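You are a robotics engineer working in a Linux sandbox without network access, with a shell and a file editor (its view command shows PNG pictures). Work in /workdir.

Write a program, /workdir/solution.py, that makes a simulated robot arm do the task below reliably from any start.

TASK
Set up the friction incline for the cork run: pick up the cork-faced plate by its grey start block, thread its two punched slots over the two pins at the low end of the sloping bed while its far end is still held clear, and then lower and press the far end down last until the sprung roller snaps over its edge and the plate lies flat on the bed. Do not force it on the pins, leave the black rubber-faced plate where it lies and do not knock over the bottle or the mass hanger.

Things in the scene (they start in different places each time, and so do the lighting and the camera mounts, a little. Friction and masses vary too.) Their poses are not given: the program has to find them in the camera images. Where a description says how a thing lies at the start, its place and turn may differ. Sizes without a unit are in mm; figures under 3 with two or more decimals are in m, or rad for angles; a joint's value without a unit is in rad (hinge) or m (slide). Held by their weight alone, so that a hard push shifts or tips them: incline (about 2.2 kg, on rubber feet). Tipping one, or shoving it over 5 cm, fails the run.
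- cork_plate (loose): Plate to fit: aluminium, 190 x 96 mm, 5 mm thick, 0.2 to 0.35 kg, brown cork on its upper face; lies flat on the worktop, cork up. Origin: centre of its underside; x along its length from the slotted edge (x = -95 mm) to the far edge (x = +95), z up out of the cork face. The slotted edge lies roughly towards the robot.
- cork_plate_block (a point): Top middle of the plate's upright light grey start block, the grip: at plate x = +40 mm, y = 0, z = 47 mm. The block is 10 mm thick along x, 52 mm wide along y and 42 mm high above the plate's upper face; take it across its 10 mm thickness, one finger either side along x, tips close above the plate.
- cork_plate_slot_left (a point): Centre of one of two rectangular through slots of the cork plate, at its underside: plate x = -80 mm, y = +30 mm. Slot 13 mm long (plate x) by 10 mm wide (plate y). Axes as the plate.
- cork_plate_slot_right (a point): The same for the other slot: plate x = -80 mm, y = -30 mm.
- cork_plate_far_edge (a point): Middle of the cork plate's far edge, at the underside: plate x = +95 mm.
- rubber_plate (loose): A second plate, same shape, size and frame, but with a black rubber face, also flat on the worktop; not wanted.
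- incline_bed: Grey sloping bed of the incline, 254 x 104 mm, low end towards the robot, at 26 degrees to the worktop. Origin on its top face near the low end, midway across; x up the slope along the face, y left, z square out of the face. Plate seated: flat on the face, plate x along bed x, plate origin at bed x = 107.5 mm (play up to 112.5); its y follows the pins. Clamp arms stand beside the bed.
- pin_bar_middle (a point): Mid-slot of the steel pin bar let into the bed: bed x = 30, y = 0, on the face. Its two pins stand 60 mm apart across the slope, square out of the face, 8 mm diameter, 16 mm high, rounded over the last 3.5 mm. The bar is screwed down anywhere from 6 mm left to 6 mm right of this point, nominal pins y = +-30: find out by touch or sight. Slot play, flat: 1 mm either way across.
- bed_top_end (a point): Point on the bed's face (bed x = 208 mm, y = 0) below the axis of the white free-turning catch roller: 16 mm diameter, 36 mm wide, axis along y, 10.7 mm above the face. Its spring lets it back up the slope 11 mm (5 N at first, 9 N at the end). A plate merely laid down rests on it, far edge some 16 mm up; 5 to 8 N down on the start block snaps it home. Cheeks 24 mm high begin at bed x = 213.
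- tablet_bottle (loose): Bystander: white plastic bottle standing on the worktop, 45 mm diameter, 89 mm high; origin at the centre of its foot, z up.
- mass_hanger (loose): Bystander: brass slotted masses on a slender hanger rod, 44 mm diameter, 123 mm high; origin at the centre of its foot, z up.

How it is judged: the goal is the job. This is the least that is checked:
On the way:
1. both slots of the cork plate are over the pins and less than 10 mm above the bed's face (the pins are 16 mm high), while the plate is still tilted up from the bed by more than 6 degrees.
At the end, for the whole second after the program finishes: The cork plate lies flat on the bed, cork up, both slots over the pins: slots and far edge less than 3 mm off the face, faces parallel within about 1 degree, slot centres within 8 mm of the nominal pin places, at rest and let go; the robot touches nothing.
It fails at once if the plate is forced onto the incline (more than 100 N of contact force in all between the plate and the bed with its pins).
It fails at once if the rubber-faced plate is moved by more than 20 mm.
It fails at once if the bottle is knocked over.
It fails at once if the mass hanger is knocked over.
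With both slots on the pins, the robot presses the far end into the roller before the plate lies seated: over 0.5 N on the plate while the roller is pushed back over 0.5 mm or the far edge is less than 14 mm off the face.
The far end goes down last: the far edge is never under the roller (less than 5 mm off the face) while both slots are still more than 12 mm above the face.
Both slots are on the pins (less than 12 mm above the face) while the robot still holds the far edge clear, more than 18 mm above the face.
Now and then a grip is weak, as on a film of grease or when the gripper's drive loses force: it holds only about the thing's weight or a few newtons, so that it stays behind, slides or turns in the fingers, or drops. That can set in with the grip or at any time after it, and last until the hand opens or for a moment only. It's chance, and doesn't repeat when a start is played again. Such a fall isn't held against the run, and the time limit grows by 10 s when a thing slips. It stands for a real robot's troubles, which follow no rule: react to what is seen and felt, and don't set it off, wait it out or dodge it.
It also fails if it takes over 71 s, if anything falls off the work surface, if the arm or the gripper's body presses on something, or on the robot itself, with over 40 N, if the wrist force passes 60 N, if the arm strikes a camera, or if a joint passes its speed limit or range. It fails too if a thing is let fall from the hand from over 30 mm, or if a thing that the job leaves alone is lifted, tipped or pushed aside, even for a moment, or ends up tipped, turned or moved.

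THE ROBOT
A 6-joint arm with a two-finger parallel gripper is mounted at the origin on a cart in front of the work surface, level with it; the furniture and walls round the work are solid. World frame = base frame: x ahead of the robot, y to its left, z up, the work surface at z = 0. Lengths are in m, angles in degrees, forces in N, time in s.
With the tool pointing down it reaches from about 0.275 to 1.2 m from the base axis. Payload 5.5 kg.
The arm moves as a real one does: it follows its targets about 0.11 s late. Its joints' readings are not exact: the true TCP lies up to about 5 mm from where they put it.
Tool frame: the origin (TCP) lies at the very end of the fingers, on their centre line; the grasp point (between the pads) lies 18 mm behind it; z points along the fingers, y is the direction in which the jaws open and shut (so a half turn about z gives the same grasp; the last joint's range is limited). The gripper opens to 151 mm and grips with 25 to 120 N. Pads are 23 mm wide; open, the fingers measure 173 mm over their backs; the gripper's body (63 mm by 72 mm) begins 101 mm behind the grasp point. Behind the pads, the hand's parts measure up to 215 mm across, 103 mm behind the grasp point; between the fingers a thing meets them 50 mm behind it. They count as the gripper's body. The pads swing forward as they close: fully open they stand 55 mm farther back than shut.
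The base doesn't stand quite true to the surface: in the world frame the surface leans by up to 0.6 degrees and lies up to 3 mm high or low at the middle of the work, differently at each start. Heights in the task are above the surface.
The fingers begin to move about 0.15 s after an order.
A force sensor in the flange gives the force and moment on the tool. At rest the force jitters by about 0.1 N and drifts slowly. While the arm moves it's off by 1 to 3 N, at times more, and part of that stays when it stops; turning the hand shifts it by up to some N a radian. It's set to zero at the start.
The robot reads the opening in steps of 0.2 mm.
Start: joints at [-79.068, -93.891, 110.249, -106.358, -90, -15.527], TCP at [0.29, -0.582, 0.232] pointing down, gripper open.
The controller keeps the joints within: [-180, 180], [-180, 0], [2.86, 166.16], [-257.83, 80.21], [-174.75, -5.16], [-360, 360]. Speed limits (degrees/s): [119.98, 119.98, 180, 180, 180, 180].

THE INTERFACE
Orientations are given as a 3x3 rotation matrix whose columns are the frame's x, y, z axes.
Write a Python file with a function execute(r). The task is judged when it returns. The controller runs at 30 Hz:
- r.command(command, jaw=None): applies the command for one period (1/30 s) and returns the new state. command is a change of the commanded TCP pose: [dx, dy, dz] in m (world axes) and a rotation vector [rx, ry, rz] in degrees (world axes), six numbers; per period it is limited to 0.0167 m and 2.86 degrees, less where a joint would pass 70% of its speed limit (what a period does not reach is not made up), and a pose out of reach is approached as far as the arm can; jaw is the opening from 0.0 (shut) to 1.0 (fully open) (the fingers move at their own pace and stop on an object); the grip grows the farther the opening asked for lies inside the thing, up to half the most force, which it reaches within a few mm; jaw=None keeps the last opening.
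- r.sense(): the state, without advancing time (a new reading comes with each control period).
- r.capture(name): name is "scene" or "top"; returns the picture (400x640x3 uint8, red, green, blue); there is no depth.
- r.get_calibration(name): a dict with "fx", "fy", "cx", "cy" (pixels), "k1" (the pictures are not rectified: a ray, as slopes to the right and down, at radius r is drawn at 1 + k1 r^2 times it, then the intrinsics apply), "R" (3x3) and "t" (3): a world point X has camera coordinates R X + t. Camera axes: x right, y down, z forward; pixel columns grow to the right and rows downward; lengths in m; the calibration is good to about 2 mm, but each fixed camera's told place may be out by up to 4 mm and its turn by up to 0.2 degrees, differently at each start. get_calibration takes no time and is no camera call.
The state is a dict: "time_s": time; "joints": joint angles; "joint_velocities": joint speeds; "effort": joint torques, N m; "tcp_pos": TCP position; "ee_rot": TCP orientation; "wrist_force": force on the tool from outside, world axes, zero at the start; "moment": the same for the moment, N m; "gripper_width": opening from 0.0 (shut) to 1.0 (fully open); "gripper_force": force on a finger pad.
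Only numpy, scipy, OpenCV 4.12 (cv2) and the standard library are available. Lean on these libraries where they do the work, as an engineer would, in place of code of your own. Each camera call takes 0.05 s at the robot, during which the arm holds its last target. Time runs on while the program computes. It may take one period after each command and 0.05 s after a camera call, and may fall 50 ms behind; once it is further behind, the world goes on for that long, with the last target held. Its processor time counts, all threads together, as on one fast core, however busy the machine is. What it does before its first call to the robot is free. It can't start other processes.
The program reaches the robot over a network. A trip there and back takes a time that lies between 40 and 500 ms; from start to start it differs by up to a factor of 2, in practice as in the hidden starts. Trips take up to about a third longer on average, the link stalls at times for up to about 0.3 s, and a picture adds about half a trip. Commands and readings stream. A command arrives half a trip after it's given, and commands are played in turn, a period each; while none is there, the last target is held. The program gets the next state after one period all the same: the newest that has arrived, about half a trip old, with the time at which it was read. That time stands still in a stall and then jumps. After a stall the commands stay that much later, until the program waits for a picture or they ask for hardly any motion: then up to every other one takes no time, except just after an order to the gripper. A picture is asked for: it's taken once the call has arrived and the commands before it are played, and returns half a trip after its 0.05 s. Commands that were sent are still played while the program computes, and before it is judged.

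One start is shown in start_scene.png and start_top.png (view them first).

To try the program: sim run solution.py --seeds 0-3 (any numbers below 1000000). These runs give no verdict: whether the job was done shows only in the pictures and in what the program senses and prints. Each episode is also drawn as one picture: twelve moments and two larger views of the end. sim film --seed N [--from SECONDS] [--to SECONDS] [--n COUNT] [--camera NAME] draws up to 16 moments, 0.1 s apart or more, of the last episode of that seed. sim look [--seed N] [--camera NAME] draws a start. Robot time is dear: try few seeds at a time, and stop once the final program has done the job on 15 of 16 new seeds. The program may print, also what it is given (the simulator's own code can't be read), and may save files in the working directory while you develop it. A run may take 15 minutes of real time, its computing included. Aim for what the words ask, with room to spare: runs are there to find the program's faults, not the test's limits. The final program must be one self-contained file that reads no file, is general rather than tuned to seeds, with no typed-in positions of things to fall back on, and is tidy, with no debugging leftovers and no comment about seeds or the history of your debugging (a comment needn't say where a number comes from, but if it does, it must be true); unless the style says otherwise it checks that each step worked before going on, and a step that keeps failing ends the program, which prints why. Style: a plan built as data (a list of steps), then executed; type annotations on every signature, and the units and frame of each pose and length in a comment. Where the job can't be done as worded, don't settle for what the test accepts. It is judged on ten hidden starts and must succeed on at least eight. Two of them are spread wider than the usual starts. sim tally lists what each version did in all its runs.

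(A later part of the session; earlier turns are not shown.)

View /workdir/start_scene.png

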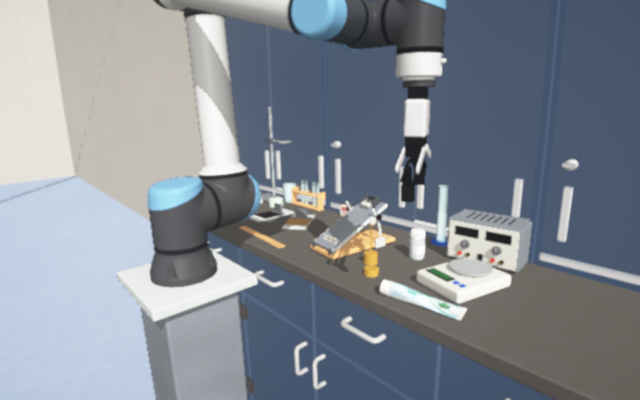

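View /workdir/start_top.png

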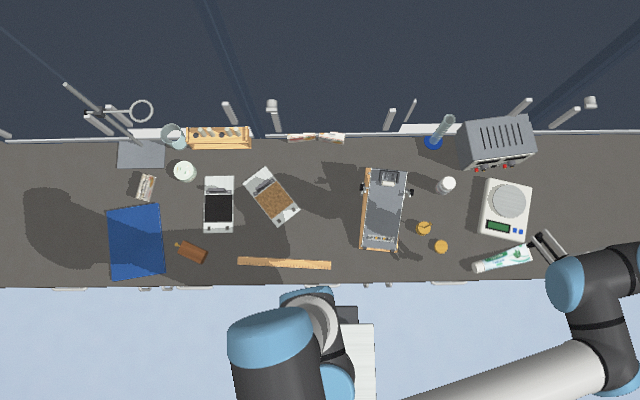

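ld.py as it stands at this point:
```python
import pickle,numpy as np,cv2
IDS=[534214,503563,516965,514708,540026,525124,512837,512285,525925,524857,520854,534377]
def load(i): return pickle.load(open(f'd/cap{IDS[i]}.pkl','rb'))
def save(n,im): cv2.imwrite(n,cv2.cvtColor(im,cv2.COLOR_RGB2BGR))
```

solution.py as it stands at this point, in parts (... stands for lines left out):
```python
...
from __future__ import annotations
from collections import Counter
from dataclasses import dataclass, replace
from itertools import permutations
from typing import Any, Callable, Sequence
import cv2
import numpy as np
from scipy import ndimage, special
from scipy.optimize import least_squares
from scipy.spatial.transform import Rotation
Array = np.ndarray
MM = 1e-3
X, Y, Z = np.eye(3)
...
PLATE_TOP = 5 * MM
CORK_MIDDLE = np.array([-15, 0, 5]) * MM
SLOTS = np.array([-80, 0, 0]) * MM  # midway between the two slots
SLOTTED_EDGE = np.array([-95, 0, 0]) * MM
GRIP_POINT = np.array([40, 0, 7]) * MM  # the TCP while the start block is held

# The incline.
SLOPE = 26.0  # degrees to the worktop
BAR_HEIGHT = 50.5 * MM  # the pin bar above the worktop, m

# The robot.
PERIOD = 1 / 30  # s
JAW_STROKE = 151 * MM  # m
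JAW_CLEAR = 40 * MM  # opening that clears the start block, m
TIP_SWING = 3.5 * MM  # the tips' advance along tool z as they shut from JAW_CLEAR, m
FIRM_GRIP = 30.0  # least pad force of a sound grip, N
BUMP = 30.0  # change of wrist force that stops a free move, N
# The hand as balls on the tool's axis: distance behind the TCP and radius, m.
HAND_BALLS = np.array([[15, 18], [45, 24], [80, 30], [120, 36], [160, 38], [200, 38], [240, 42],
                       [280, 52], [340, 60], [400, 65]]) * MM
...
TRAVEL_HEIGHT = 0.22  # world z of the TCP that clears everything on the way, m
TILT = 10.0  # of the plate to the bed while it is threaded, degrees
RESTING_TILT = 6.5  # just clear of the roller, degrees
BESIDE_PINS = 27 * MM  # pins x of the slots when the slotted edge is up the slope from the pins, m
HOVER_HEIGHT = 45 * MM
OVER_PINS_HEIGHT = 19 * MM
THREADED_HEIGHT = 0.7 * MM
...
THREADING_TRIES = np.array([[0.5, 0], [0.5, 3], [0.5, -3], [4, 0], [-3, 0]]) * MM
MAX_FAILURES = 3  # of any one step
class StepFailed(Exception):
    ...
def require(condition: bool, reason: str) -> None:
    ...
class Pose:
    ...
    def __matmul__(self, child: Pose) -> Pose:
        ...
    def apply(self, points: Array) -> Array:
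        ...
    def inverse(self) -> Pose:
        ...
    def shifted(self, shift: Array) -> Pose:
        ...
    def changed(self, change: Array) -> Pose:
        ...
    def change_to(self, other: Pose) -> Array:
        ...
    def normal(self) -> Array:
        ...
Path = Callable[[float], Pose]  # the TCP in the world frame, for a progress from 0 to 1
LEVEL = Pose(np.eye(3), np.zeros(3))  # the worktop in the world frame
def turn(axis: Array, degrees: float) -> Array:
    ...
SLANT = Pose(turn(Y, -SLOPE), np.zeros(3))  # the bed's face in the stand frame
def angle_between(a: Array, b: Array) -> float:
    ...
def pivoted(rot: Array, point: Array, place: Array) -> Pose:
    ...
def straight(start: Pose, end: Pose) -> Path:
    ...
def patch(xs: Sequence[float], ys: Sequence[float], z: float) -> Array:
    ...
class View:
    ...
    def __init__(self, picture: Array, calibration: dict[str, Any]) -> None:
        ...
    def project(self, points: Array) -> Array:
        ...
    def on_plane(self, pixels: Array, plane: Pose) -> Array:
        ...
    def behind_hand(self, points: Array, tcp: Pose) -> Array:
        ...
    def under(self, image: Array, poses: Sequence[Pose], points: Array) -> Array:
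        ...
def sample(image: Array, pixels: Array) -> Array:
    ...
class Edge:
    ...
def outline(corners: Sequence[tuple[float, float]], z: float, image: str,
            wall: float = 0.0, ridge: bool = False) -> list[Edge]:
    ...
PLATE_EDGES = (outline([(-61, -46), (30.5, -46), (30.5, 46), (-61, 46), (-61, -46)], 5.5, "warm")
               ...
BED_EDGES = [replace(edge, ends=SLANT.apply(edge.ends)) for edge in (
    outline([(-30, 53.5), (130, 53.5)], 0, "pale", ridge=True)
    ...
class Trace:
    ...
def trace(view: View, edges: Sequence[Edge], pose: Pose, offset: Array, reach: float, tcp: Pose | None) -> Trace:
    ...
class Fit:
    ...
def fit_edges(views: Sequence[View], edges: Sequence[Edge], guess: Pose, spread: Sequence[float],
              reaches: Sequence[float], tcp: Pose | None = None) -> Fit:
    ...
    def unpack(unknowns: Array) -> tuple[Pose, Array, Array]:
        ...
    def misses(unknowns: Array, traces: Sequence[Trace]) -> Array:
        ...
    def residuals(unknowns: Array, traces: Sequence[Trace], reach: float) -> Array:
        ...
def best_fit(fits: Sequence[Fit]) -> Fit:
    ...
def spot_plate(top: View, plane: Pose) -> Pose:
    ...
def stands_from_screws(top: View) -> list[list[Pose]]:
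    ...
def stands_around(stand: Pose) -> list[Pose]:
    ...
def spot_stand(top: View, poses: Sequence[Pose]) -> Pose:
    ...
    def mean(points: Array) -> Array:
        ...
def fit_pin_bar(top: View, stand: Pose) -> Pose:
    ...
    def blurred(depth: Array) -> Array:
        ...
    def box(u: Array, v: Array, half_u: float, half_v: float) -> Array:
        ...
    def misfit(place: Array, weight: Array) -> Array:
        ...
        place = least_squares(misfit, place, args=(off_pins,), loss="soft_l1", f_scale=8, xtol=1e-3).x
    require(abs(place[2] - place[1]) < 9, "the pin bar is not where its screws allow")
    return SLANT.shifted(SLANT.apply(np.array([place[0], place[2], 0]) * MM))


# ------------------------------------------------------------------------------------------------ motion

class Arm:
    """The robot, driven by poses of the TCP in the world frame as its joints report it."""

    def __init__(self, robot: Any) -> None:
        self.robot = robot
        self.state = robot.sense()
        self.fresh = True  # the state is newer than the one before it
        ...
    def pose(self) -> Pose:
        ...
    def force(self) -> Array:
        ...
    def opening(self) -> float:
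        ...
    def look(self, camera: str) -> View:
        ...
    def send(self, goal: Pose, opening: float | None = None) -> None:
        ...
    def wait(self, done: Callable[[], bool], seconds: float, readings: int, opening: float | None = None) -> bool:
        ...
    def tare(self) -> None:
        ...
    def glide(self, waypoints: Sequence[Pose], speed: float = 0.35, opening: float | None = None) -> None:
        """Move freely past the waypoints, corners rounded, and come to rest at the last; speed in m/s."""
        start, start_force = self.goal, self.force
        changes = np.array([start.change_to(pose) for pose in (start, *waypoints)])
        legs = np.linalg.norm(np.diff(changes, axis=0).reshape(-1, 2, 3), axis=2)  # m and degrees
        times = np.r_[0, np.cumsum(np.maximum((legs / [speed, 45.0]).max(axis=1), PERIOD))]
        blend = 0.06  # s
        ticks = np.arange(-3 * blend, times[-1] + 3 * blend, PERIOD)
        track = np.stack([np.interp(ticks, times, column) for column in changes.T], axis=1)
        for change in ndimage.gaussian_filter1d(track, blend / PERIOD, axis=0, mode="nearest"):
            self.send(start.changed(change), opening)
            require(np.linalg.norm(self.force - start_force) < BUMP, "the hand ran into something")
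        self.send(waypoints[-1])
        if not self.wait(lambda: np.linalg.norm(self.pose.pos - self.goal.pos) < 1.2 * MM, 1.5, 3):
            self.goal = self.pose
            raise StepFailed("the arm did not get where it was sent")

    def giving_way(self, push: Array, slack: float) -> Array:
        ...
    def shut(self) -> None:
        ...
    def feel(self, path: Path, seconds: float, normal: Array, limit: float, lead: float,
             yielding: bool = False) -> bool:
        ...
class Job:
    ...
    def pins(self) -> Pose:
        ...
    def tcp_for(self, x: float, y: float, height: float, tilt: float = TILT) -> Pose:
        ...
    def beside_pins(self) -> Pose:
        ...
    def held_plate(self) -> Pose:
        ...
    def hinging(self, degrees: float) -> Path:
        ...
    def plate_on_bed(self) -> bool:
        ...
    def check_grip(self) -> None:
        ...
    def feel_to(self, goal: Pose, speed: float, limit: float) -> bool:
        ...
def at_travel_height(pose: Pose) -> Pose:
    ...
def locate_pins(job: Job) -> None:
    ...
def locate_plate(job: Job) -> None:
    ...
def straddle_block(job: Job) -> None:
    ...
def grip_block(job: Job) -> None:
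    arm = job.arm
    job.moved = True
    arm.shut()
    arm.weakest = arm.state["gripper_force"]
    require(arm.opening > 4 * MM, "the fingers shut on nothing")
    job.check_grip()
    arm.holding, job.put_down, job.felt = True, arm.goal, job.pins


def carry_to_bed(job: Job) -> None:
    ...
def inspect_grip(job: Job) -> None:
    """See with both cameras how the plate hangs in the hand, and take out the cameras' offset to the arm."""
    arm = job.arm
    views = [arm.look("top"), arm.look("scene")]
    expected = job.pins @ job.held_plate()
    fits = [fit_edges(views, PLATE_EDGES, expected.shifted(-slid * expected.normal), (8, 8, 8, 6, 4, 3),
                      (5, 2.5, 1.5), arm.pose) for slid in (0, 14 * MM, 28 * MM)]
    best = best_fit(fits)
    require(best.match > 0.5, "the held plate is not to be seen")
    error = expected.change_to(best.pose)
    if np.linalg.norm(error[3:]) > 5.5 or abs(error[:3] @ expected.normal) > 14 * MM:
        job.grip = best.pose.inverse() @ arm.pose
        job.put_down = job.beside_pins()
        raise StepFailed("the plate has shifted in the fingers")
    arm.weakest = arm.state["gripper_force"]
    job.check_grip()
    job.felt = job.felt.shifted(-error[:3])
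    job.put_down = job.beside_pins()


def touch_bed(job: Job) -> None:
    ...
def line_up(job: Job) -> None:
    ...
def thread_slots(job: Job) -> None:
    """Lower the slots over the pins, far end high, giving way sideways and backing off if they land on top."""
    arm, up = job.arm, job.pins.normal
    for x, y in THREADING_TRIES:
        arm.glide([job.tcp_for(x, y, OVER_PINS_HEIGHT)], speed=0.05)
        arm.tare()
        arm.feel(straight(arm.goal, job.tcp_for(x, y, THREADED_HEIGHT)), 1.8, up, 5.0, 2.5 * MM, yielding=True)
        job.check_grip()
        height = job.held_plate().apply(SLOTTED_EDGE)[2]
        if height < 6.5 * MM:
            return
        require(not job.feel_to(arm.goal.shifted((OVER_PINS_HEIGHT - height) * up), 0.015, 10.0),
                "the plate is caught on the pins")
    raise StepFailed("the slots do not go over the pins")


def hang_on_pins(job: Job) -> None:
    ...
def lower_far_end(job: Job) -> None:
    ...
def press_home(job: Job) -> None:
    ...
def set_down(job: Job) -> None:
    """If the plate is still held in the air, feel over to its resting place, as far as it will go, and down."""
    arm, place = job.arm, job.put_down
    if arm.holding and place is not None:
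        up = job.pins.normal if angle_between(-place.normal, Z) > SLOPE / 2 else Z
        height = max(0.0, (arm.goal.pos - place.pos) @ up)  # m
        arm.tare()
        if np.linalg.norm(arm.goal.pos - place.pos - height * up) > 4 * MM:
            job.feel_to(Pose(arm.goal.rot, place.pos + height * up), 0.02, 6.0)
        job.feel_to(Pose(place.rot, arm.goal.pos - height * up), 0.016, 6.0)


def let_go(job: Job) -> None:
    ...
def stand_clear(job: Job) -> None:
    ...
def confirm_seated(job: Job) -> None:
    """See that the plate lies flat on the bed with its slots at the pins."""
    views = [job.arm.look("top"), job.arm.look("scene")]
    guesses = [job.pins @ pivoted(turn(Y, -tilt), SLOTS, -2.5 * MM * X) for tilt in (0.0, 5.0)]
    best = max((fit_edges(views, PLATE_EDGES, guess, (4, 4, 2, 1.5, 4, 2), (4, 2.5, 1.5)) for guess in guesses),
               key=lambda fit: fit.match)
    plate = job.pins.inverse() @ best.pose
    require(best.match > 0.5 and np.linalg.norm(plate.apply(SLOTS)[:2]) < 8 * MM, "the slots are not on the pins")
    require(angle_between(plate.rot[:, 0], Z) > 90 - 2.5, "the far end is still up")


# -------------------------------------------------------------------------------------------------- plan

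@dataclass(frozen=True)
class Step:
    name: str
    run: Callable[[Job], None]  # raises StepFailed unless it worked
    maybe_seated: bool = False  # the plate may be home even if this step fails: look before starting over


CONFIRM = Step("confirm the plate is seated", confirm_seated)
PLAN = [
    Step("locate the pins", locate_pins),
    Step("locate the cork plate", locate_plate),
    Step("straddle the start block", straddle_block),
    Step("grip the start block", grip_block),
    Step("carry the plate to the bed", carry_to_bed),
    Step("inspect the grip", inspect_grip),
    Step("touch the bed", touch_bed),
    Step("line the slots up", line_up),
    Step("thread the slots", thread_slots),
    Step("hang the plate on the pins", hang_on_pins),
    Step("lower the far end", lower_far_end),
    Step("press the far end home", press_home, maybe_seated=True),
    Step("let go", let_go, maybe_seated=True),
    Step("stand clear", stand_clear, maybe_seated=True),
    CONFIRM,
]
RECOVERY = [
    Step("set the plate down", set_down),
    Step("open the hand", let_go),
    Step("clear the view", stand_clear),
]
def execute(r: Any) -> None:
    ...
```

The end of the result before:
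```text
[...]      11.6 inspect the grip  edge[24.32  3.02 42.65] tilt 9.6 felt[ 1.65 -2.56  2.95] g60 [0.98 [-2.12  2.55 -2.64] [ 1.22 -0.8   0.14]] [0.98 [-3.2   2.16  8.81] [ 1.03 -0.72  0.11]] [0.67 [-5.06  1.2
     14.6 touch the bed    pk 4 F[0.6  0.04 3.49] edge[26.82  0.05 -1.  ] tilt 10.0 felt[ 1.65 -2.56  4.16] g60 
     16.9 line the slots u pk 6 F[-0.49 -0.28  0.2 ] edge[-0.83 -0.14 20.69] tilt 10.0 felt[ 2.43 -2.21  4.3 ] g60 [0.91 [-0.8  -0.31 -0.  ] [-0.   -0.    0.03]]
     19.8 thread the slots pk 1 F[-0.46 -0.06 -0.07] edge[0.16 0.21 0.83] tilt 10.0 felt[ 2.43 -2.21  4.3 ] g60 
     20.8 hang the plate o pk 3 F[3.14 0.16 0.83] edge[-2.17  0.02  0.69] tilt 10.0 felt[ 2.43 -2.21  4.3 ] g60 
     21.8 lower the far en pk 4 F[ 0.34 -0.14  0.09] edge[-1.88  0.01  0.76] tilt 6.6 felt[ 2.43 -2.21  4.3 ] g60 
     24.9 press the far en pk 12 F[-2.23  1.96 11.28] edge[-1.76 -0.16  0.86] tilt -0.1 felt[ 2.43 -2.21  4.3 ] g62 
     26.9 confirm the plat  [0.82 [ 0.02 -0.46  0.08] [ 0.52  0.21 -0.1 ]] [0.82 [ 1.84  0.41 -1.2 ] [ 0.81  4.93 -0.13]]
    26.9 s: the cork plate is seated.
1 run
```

```bash
cd /workdir; python3 -c "
from ld import *
LOG,PICS,c=pickle.load(open('d/run525925.pk','rb'))
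t=[p for p in PICS if p[1]=='top'][-1][2]; s=[p for p in PICS if p[1]=='scene'][-1][2]
save('a.png',np.hstack([cv2.resize(t[130:290,280:440],None,fx=5,fy=5,interpolation=cv2.INTER_CUBIC),cv2.resize(s[150:310,250:410],None,fx=5,fy=5,interpolation=cv2.INTER_CUBIC)]))
"; sim film --seed 8 --from 8.2 --to 9.7 --n 12 --camera scene
```

View /workdir/a.png

```text
picture: /workdir/pics/part_0_8.png
```

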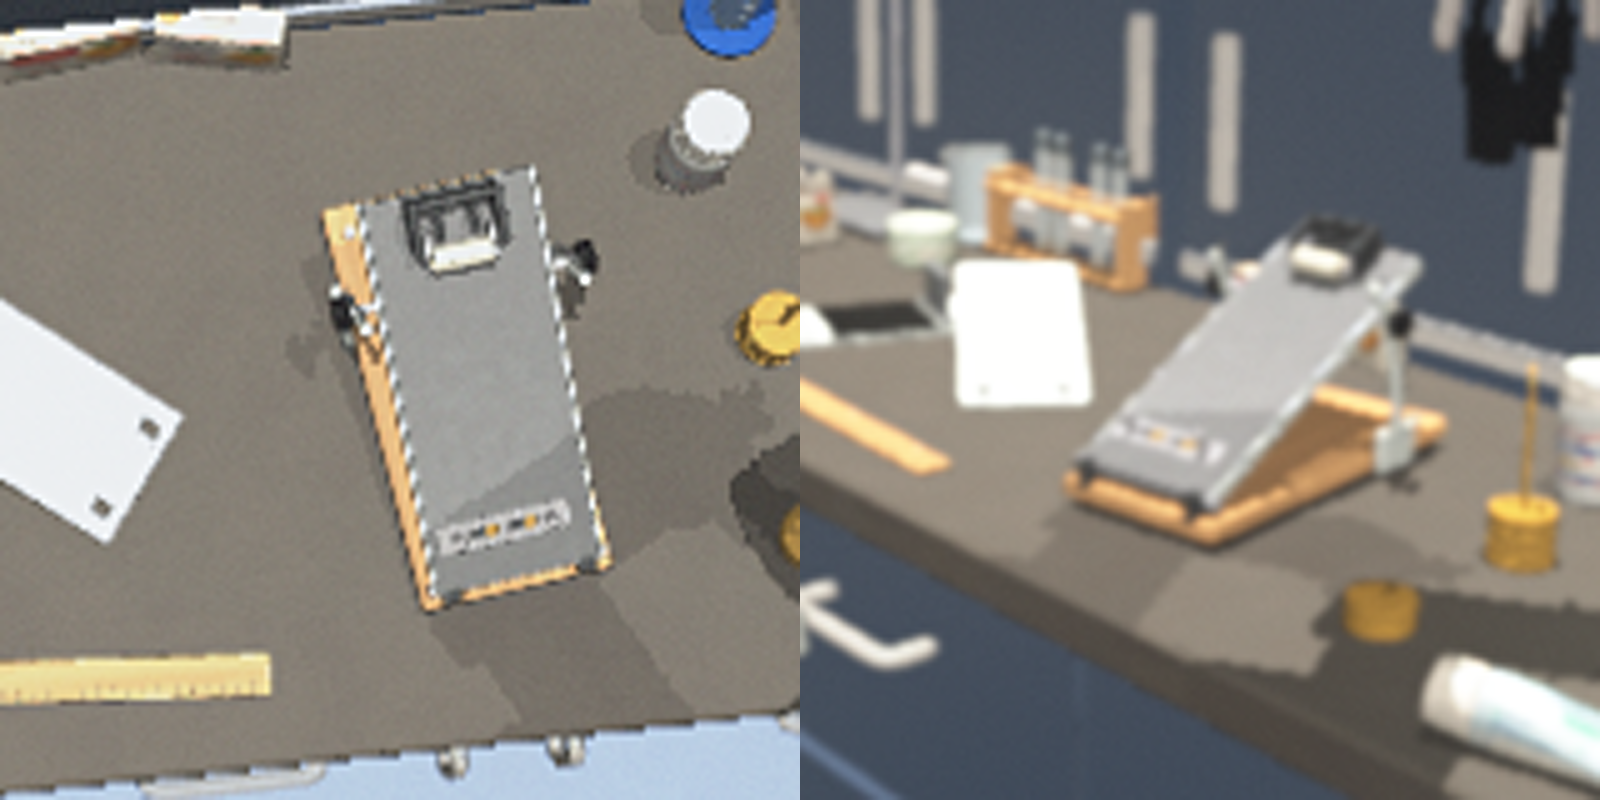

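```bash
cd /workdir; cat > ed5.py <<'E'
exec(open('ed.py').read().split("rep('BUMP")[0])
rep('''JAW_STROKE =''','''WRIST_BEHIND_TCP = 0.4  # along tool z, m
WRIST_OFFSET = 0.174  # sideways from the base axis, m
JAW_STROKE =''')
rep('''class Arm:''','''def travel_time(start: Pose, end: Pose, speed: float) -> float:
    """Seconds for a straight move between world TCP poses at speed (m/s), slower if the joints need it."""
    change, pieces = start.change_to(end), 8
    poses = map(straight(start, end), np.linspace(0, 1, pieces + 1))
    x, y, _ = np.array([pose.pos - WRIST_BEHIND_TCP * pose.normal for pose in poses]).T
    base_joint = np.degrees(np.arctan2(y, x) - np.arcsin(np.minimum(1, WRIST_OFFSET / np.hypot(x, y))))
    turn_speed, base_speed = 45.0, 60.0  # degrees/s
    return max(np.linalg.norm(change[:3]) / speed, np.linalg.norm(change[3:]) / turn_speed,
               abs(np.diff(base_joint)).max() * pieces / base_speed, PERIOD)


class Arm:''')
between('''        changes = np.array([start.change_to''','''        blend =''','''        poses = [start, *waypoints]
        changes = np.array([start.change_to(pose) for pose in poses])
        times = np.cumsum([0] + [travel_time(a, b, speed) for a, b in zip(poses, waypoints)])
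''')
between('''        job.check_grip()
        height = job.held_plate()''','''        require(not job.feel_to(arm.goal.shifted((OVER''','''        height = job.held_plate().apply(SLOTTED_EDGE)[2]
        if height < 10 * MM:  # below the pins' tips: no way sideways any more
            job.put_down = job.hinging(RESTING_TILT - TILT)(1.0)
        job.check_grip()
        if height < 6.5 * MM:
            return
        job.put_down = job.beside_pins()
''')
between('''        height = max(0.0, (arm.goal.pos - place.pos)''','''        job.feel_to(Pose(place.rot''','''        height = max(0.0, (arm.goal.pos - place.pos) @ up)  # m
        if height > 0.08:
            arm.glide([place.shifted(height * up), place.shifted(0.06 * up)], speed=0.2)
            height = 0.06
        arm.tare()
        if np.linalg.norm(arm.goal.pos - place.pos - height * up) > 4 * MM:
            job.feel_to(Pose(arm.goal.rot, place.pos + height * up), 0.012, 5.0)
''')
open('solution.py','w').write(s)
E
python3 ed5.py; cat > inj2.py <<'E'

_N=dict(n=0)
_C={534214:(0,3.5),503563:(0,-5),516965:(-5,0),514708:None}
def _mod(st):
    def run(j):
        c=_C[int(j.arm.robot.get_calibration('top')['t'][1]*1e6)]
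        if st.name.startswith('thread') and c: j.felt=j.felt.shifted(j.pins.rot@np.r_[c,0]*MM); print('   OFFSET',c)
        if st.name.startswith('press') and not c and not _N['n']: _N['n']=1; print('   SKIP'); return
        st.run(j)
    return replace(st,run=run)
PLAN=[_mod(s) for s in PLAN]
E
cat solution.py hook.py inj2.py > devi.py; sim run devi.py --seeds 0-3 | grep -v -e 'let go' -e printed -e drawn -e 'open the' -e 'clear' -e 'locate the pins' | cut -c1-200
```

```text
seed 0: ran (32.9 s, 0.25 s of it while the program computed)
  peaks (forces smoothed over 0.04 s; joint_speed as a share of its limit): {'wrist_N': 19.46, 'joint_speed': 0.48}
    id 534214
      0.0 locate the cork   [1.00 [ 0.67  0.08 -0.  ] [ 0.    0.   -0.45]]
      5.1 straddle the sta pk 15 F[ 0.51 -0.14 -0.28] 
      6.7 grip the start b pk 11 F[ 1.75 -1.03 11.25] edge[-103.9   365.3     8.23] tilt -17.0 felt[0. 0. 0.] g51 
      9.8 carry the plate  pk 13 F[ 5.64 -1.61 -2.91] edge[26.07  0.33 45.52] tilt 9.7 felt[0. 0. 0.] g60 
      9.8 inspect the grip  edge[27.34  2.59 40.58] tilt 9.7 felt[-1.27 -2.26  4.95] g60 [0.95 [ 0.42  2.26 -5.09] [ 1.25 -0.93 -0.36]] [0.95 [-0.39  1.99  6.64] [ 1.19 -0.87 -0.32]] [0.86 [-1.13  1.6
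     13.0 touch the bed    pk 4 F[1.55 0.18 3.61] edge[26.79  0.08 -1.  ] tilt 10.0 felt[-1.27 -2.26  2.75] g60 
     15.3 line the slots u pk 6 F[-0.28 -0.19  0.04] edge[-0.21  0.72 20.8 ] tilt 10.0 felt[-1.29 -2.74  2.75] g60 [0.92 [ 0.02 -0.19 -0.  ] [-0.   -0.   -0.48]]
       OFFSET (0, 3.5)
     23.3 thread the slots pk 11 F[-0.11 -0.1   0.57] edge[ 0.09 -2.79  0.74] tilt 10.0 felt[-1.29  0.76  2.75] g61 
     24.4 hang the plate o pk 3 F[2.82 0.13 0.3 ] edge[-2.36 -2.92  0.66] tilt 10.0 felt[-1.29  0.76  2.75] g61 
     25.4 lower the far en pk 4 F[-0.01 -0.16 -0.69] edge[-2.13 -2.9   0.74] tilt 6.6 felt[-1.29  0.76  2.75] g61 
     28.9 press the far en pk 6 F[-1.96  0.55  5.8 ] edge[-2.3  -3.01  0.82] tilt -0.1 felt[-1.29  0.76  2.75] g62 
     31.2 confirm the plat  [0.74 [ 0.03 -0.09 -0.62] [ 0.8   1.37 -0.03]] [0.72 [ 1.5   0.65 -1.77] [0.49 5.25 0.1 ]]
    31.2 s: the cork plate is seated.
seed 1: ran (30.4 s, 0.21 s of it while the program computed)
  peaks (forces smoothed over 0.04 s; joint_speed as a share of its limit): {'wrist_N': 16.99, 'joint_speed': 0.45}
    id 503563
      0.0 locate the cork   [1.00 [ 0.69  0.04 -0.  ] [-0.    0.   -1.54]]
      6.0 straddle the sta pk 18 F[-0.5  -0.15  0.21] 
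      7.6 grip the start b pk 7 F[1.34 0.09 6.8 ] edge[103.88 373.94 -98.72] tilt -24.8 felt[0. 0. 0.] g46 
     10.3 carry the plate  pk 9 F[-2.97 -0.37 -2.41] edge[26.13  0.61 45.76] tilt 9.6 felt[0. 0. 0.] g60 
     10.3 inspect the grip  edge[26.43  1.91 43.95] tilt 9.6 felt[-0.31 -1.3   1.81] g60 [0.93 [-0.    1.3  -1.84] [ 0.8  -0.39  0.35]] [0.92 [-1.5   0.82  9.42] [ 0.67 -0.3   0.33]] [0.90 [-2.99  0.3
     13.6 touch the bed    pk 4 F[1.01 0.2  3.55] edge[26.86  0.06 -1.  ] tilt 10.0 felt[-0.31 -1.3   0.2 ] g60 
     16.0 line the slots u pk 8 F[ 0.15 -0.46  0.53] edge[ 0.02  0.29 20.8 ] tilt 10.0 felt[-0.46 -1.32  0.17] g60 [0.84 [ 0.16  0.44 -0.  ] [ 0.  -0.   0.3]]
       OFFSET (0, -5)
     21.4 thread the slots pk 11 F[0.18 0.41 1.41] edge[0.22 3.25 0.71] tilt 10.0 felt[-0.46 -6.32  0.17] g61 
     22.2 hang the plate o pk 3 F[2.95 0.31 0.57] edge[-1.22  3.07  0.66] tilt 10.0 felt[-0.46 -6.32  0.17] g61 
     23.2 lower the far en pk 4 F[ 0.45 -0.2  -0.62] edge[-1.02  3.11  0.7 ] tilt 6.6 felt[-0.46 -6.32  0.17] g61 
     26.5 press the far en pk 9 F[-1.26  1.54  8.31] edge[-1.03  2.9   0.82] tilt -0.4 felt[-0.46 -6.32  0.17] g63 
     28.6 confirm the plat  [0.71 [ 0.15 -1.41 -0.4 ] [ 0.5  -0.02  0.  ]] [0.66 [ 2.21 -0.47 -1.72] [ 0.67  4.3  -0.02]]
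    28.6 s: the cork plate is seated.
seed 2: ran (35.22 s, 0.24 s of it while the program computed)
  peaks (forces smoothed over 0.04 s; joint_speed as a share of its limit): {'wrist_N': 20.42, 'joint_speed': 0.51}
    id 516965
      0.0 locate the cork   [1.00 [ 0.26  0.2  -0.  ] [-0.    0.   -1.16]]
      5.5 straddle the sta pk 16 F[-0.61  0.08  0.38] 
      7.1 grip the start b pk 7 F[ 0.88 -0.82  6.41] edge[-126.45  398.32   16.71] tilt -24.7 felt[0. 0. 0.] g46 
     10.1 carry the plate  pk 8 F[-2.22 -0.38 -1.24] edge[26.    0.27 45.14] tilt 9.8 felt[0. 0. 0.] g60 
     10.1 inspect the grip  edge[27.53  1.03 45.04] tilt 9.8 felt[-1.53 -0.76  0.1 ] g60 [0.87 [ 1.49  0.76 -0.35] [ 1.97 -0.21  0.34]] [0.89 [0.25 0.57 9.7 ] [ 1.95 -0.32  0.11]] [0.84 [-0.68  0.28 1
     13.1 touch the bed    pk 5 F[1.27 0.58 4.51] edge[26.97 -0.01 -1.  ] tilt 10.0 felt[-1.53 -0.76 -0.01] g60 
     15.5 line the slots u pk 7 F[-0.01  0.39  0.86] edge[-0.12  0.12 20.82] tilt 10.0 felt[-1.66 -0.72 -0.03] g60 [1.00 [ 0.13 -0.2  -0.  ] [-0.   -0.   -0.12]]
       OFFSET (-5, 0)
     26.5 thread the slots pk 11 F[0.07 0.39 1.01] edge[3.68 0.12 0.76] tilt 10.0 felt[-6.66 -0.72 -0.03] g61 
     27.4 hang the plate o pk 3 F[3.12 0.4  0.82] edge[ 1.8  -0.04  0.77] tilt 10.0 felt[-6.66 -0.72 -0.03] g61 
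     28.4 lower the far en pk 4 F[ 0.13  0.24 -0.49] edge[1.95 0.   0.83] tilt 6.6 felt[-6.66 -0.72 -0.03] g61 
     31.4 press the far en pk 13 F[-3.68  1.68 12.42] edge[ 1.87 -0.02  0.91] tilt 0.0 felt[-6.66 -0.72 -0.03] g63 
     33.5 confirm the plat  [0.75 [-0.51  0.3  -1.14] [ 2.24 -0.1   0.24]] [0.72 [ 1.17  0.39 -2.28] [ 1.23  4.33 -0.13]]
    33.5 s: the cork plate is seated.
seed 3: ran (61.3 s, 0.88 s of it while the program computed)
  peaks (forces smoothed over 0.04 s; joint_speed as a share of its limit): {'wrist_N': 13.98, 'joint_speed': 0.44}
    id 514708
      0.0 locate the cork   [1.00 [ 0.58  0.49 -0.  ] [-0.    0.   -0.01]]
      5.6 straddle the sta pk 15 F[ 0.37 -0.15  0.03] 
      7.3 grip the start b pk 13 F[ 2.19  0.19 12.49] edge[-37.65 247.43 -29.74] tilt -25.1 felt[0. 0. 0.] g51 
      7.9 carry the plate  pk 6 F[-1.29 -1.34 -0.64] 
    7.9 s: could not carry the plate to the bed: the plate slipped out of the fingers
      7.9 set the plate do  
     10.8 locate the cork   [0.92 [-0.13  0.49 -0.  ] [-0.    0.    0.34]] [0.33 [-4.35  1.13 -6.44] [-6.63 -1.84  0.32]]
     16.3 straddle the sta pk 15 F[ 0.31  0.   -0.08] 
     17.9 grip the start b pk 13 F[ 2.17  0.86 12.4 ] edge[-39.34 246.49 -28.94] tilt -25.1 felt[0. 0. 0.] g51 
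     20.4 carry the plate  pk 14 F[-1.45 -0.39 -2.09] edge[26.07  0.45 45.15] tilt 9.8 felt[0. 0. 0.] g60 
     20.4 inspect the grip  edge[26.86 -0.17 40.62] tilt 9.8 felt[-0.79  0.62  4.53] g60 [0.93 [ 0.01 -0.62 -4.6 ] [ 0.89 -0.92 -0.04]] [0.93 [-0.98 -1.05  6.97] [ 0.7  -0.77 -0.01]] [0.92 [-2.03 -1.5
     24.0 touch the bed    pk 3 F[0.86 0.17 3.34] edge[26.85  0.05 -1.  ] tilt 10.0 felt[-0.79  0.62 -1.66] g60 
     26.4 line the slots u pk 6 F[ 0.32 -0.19  0.47] edge[ 0.07  1.85 20.86] tilt 10.0 felt[-0.96 -1.   -1.69] g60 [0.71 [ 0.17  1.33 -0.  ] [-0.  -0.  -0.2]]
     29.2 thread the slots pk 1 F[-0.2   0.18  0.16] edge[0.17 0.22 0.82] tilt 10.0 felt[-0.96 -1.   -1.69] g60 
     30.6 hang the plate o pk 3 F[3.47 0.08 0.27] edge[-3.4   0.04  0.69] tilt 10.0 felt[-0.96 -1.   -1.69] g60 
     31.6 lower the far en pk 4 F[ 0.5  -0.02 -0.43] edge[-3.1   0.04  0.78] tilt 6.5 felt[-0.96 -1.   -1.69] g60 
       SKIP
     33.6 confirm the plat  [0.82 [-2.28 -2.07  0.61] [-0.1  -5.2   0.14]] [0.78 [-0.62 -1.1  -0.68] [ 0.21 -0.6   0.2 ]]
    33.6 s: could not confirm the plate is seated: the far end is still up
     33.6 set the plate do  
     35.0 locate the cork   [0.30 [4.05 0.69 0.  ] [-0.   -0.    3.29]] [0.76 [ 0.99 -0.69 -4.64] [0.08 1.   0.17]] [0.38 [4.5  0.78 3.29] [-6.25 -2.49  3.22]] [0.46 [ 3.57 -0.91 11.77] [ 6.58 -5.67  
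     38.6 straddle the sta pk 5 F[-0.09 -0.18 -0.25] 
     40.2 grip the start b pk 5 F[-1.98  0.87  4.82] edge[-3.69 -0.51 -3.06] tilt 5.5 felt[0. 0. 0.] g50 
     43.8 carry the plate  pk 5 F[-1.63  0.05 -2.72] edge[26.57  0.14 44.88] tilt 10.0 felt[0. 0. 0.] g64 
     43.8 inspect the grip  edge[27.79  0.35 37.01] tilt 10.0 felt[-1.22 -0.21  7.87] g64 [0.92 [-0.16  0.21 -7.96] [ 2.05 -0.4   0.14]] [0.92 [-1.23 -0.21  3.35] [ 1.86 -0.29  0.12]] [0.92 [-2.27 -0.
     47.3 touch the bed    pk 3 F[ 0.86 -0.01  3.27] edge[26.82  0.06 -1.  ] tilt 10.0 felt[-1.22 -0.21  2.39] g65 
     49.6 line the slots u pk 5 F[0.2  0.08 0.09] edge[ 0.52  1.04 20.94] tilt 10.0 felt[-1.83 -1.02  2.29] g64 [0.75 [ 0.61  0.97 -0.  ] [-0.   -0.    0.11]]
     52.4 thread the slots pk 1 F[-0.17  0.96  0.67] edge[0.16 0.33 0.79] tilt 10.0 felt[-1.83 -1.02  2.29] g65 
     53.6 hang the plate o pk 3 F[ 3.   -0.14  0.19] edge[-2.87  0.14  0.66] tilt 10.0 felt[-1.83 -1.02  2.29] g65 
     54.6 lower the far en pk 4 F[0.92 0.11 0.01] edge[-2.53  0.13  0.74] tilt 6.5 felt[-1.83 -1.02  2.29] g65 
     57.5 press the far en pk 8 F[-1.62  3.26  7.36] edge[-2.15  0.15  0.78] tilt 0.5 felt[-1.83 -1.02  2.29] g66 
     59.5 confirm the plat  [0.67 [-0.43  0.15 -1.75] [ 0.    0.98 -0.27]] [0.67 [ 0.97  1.11 -2.82] [ 0.23  4.3  -0.01]]
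    59.5 s: the cork plate is seated.
4 run
```

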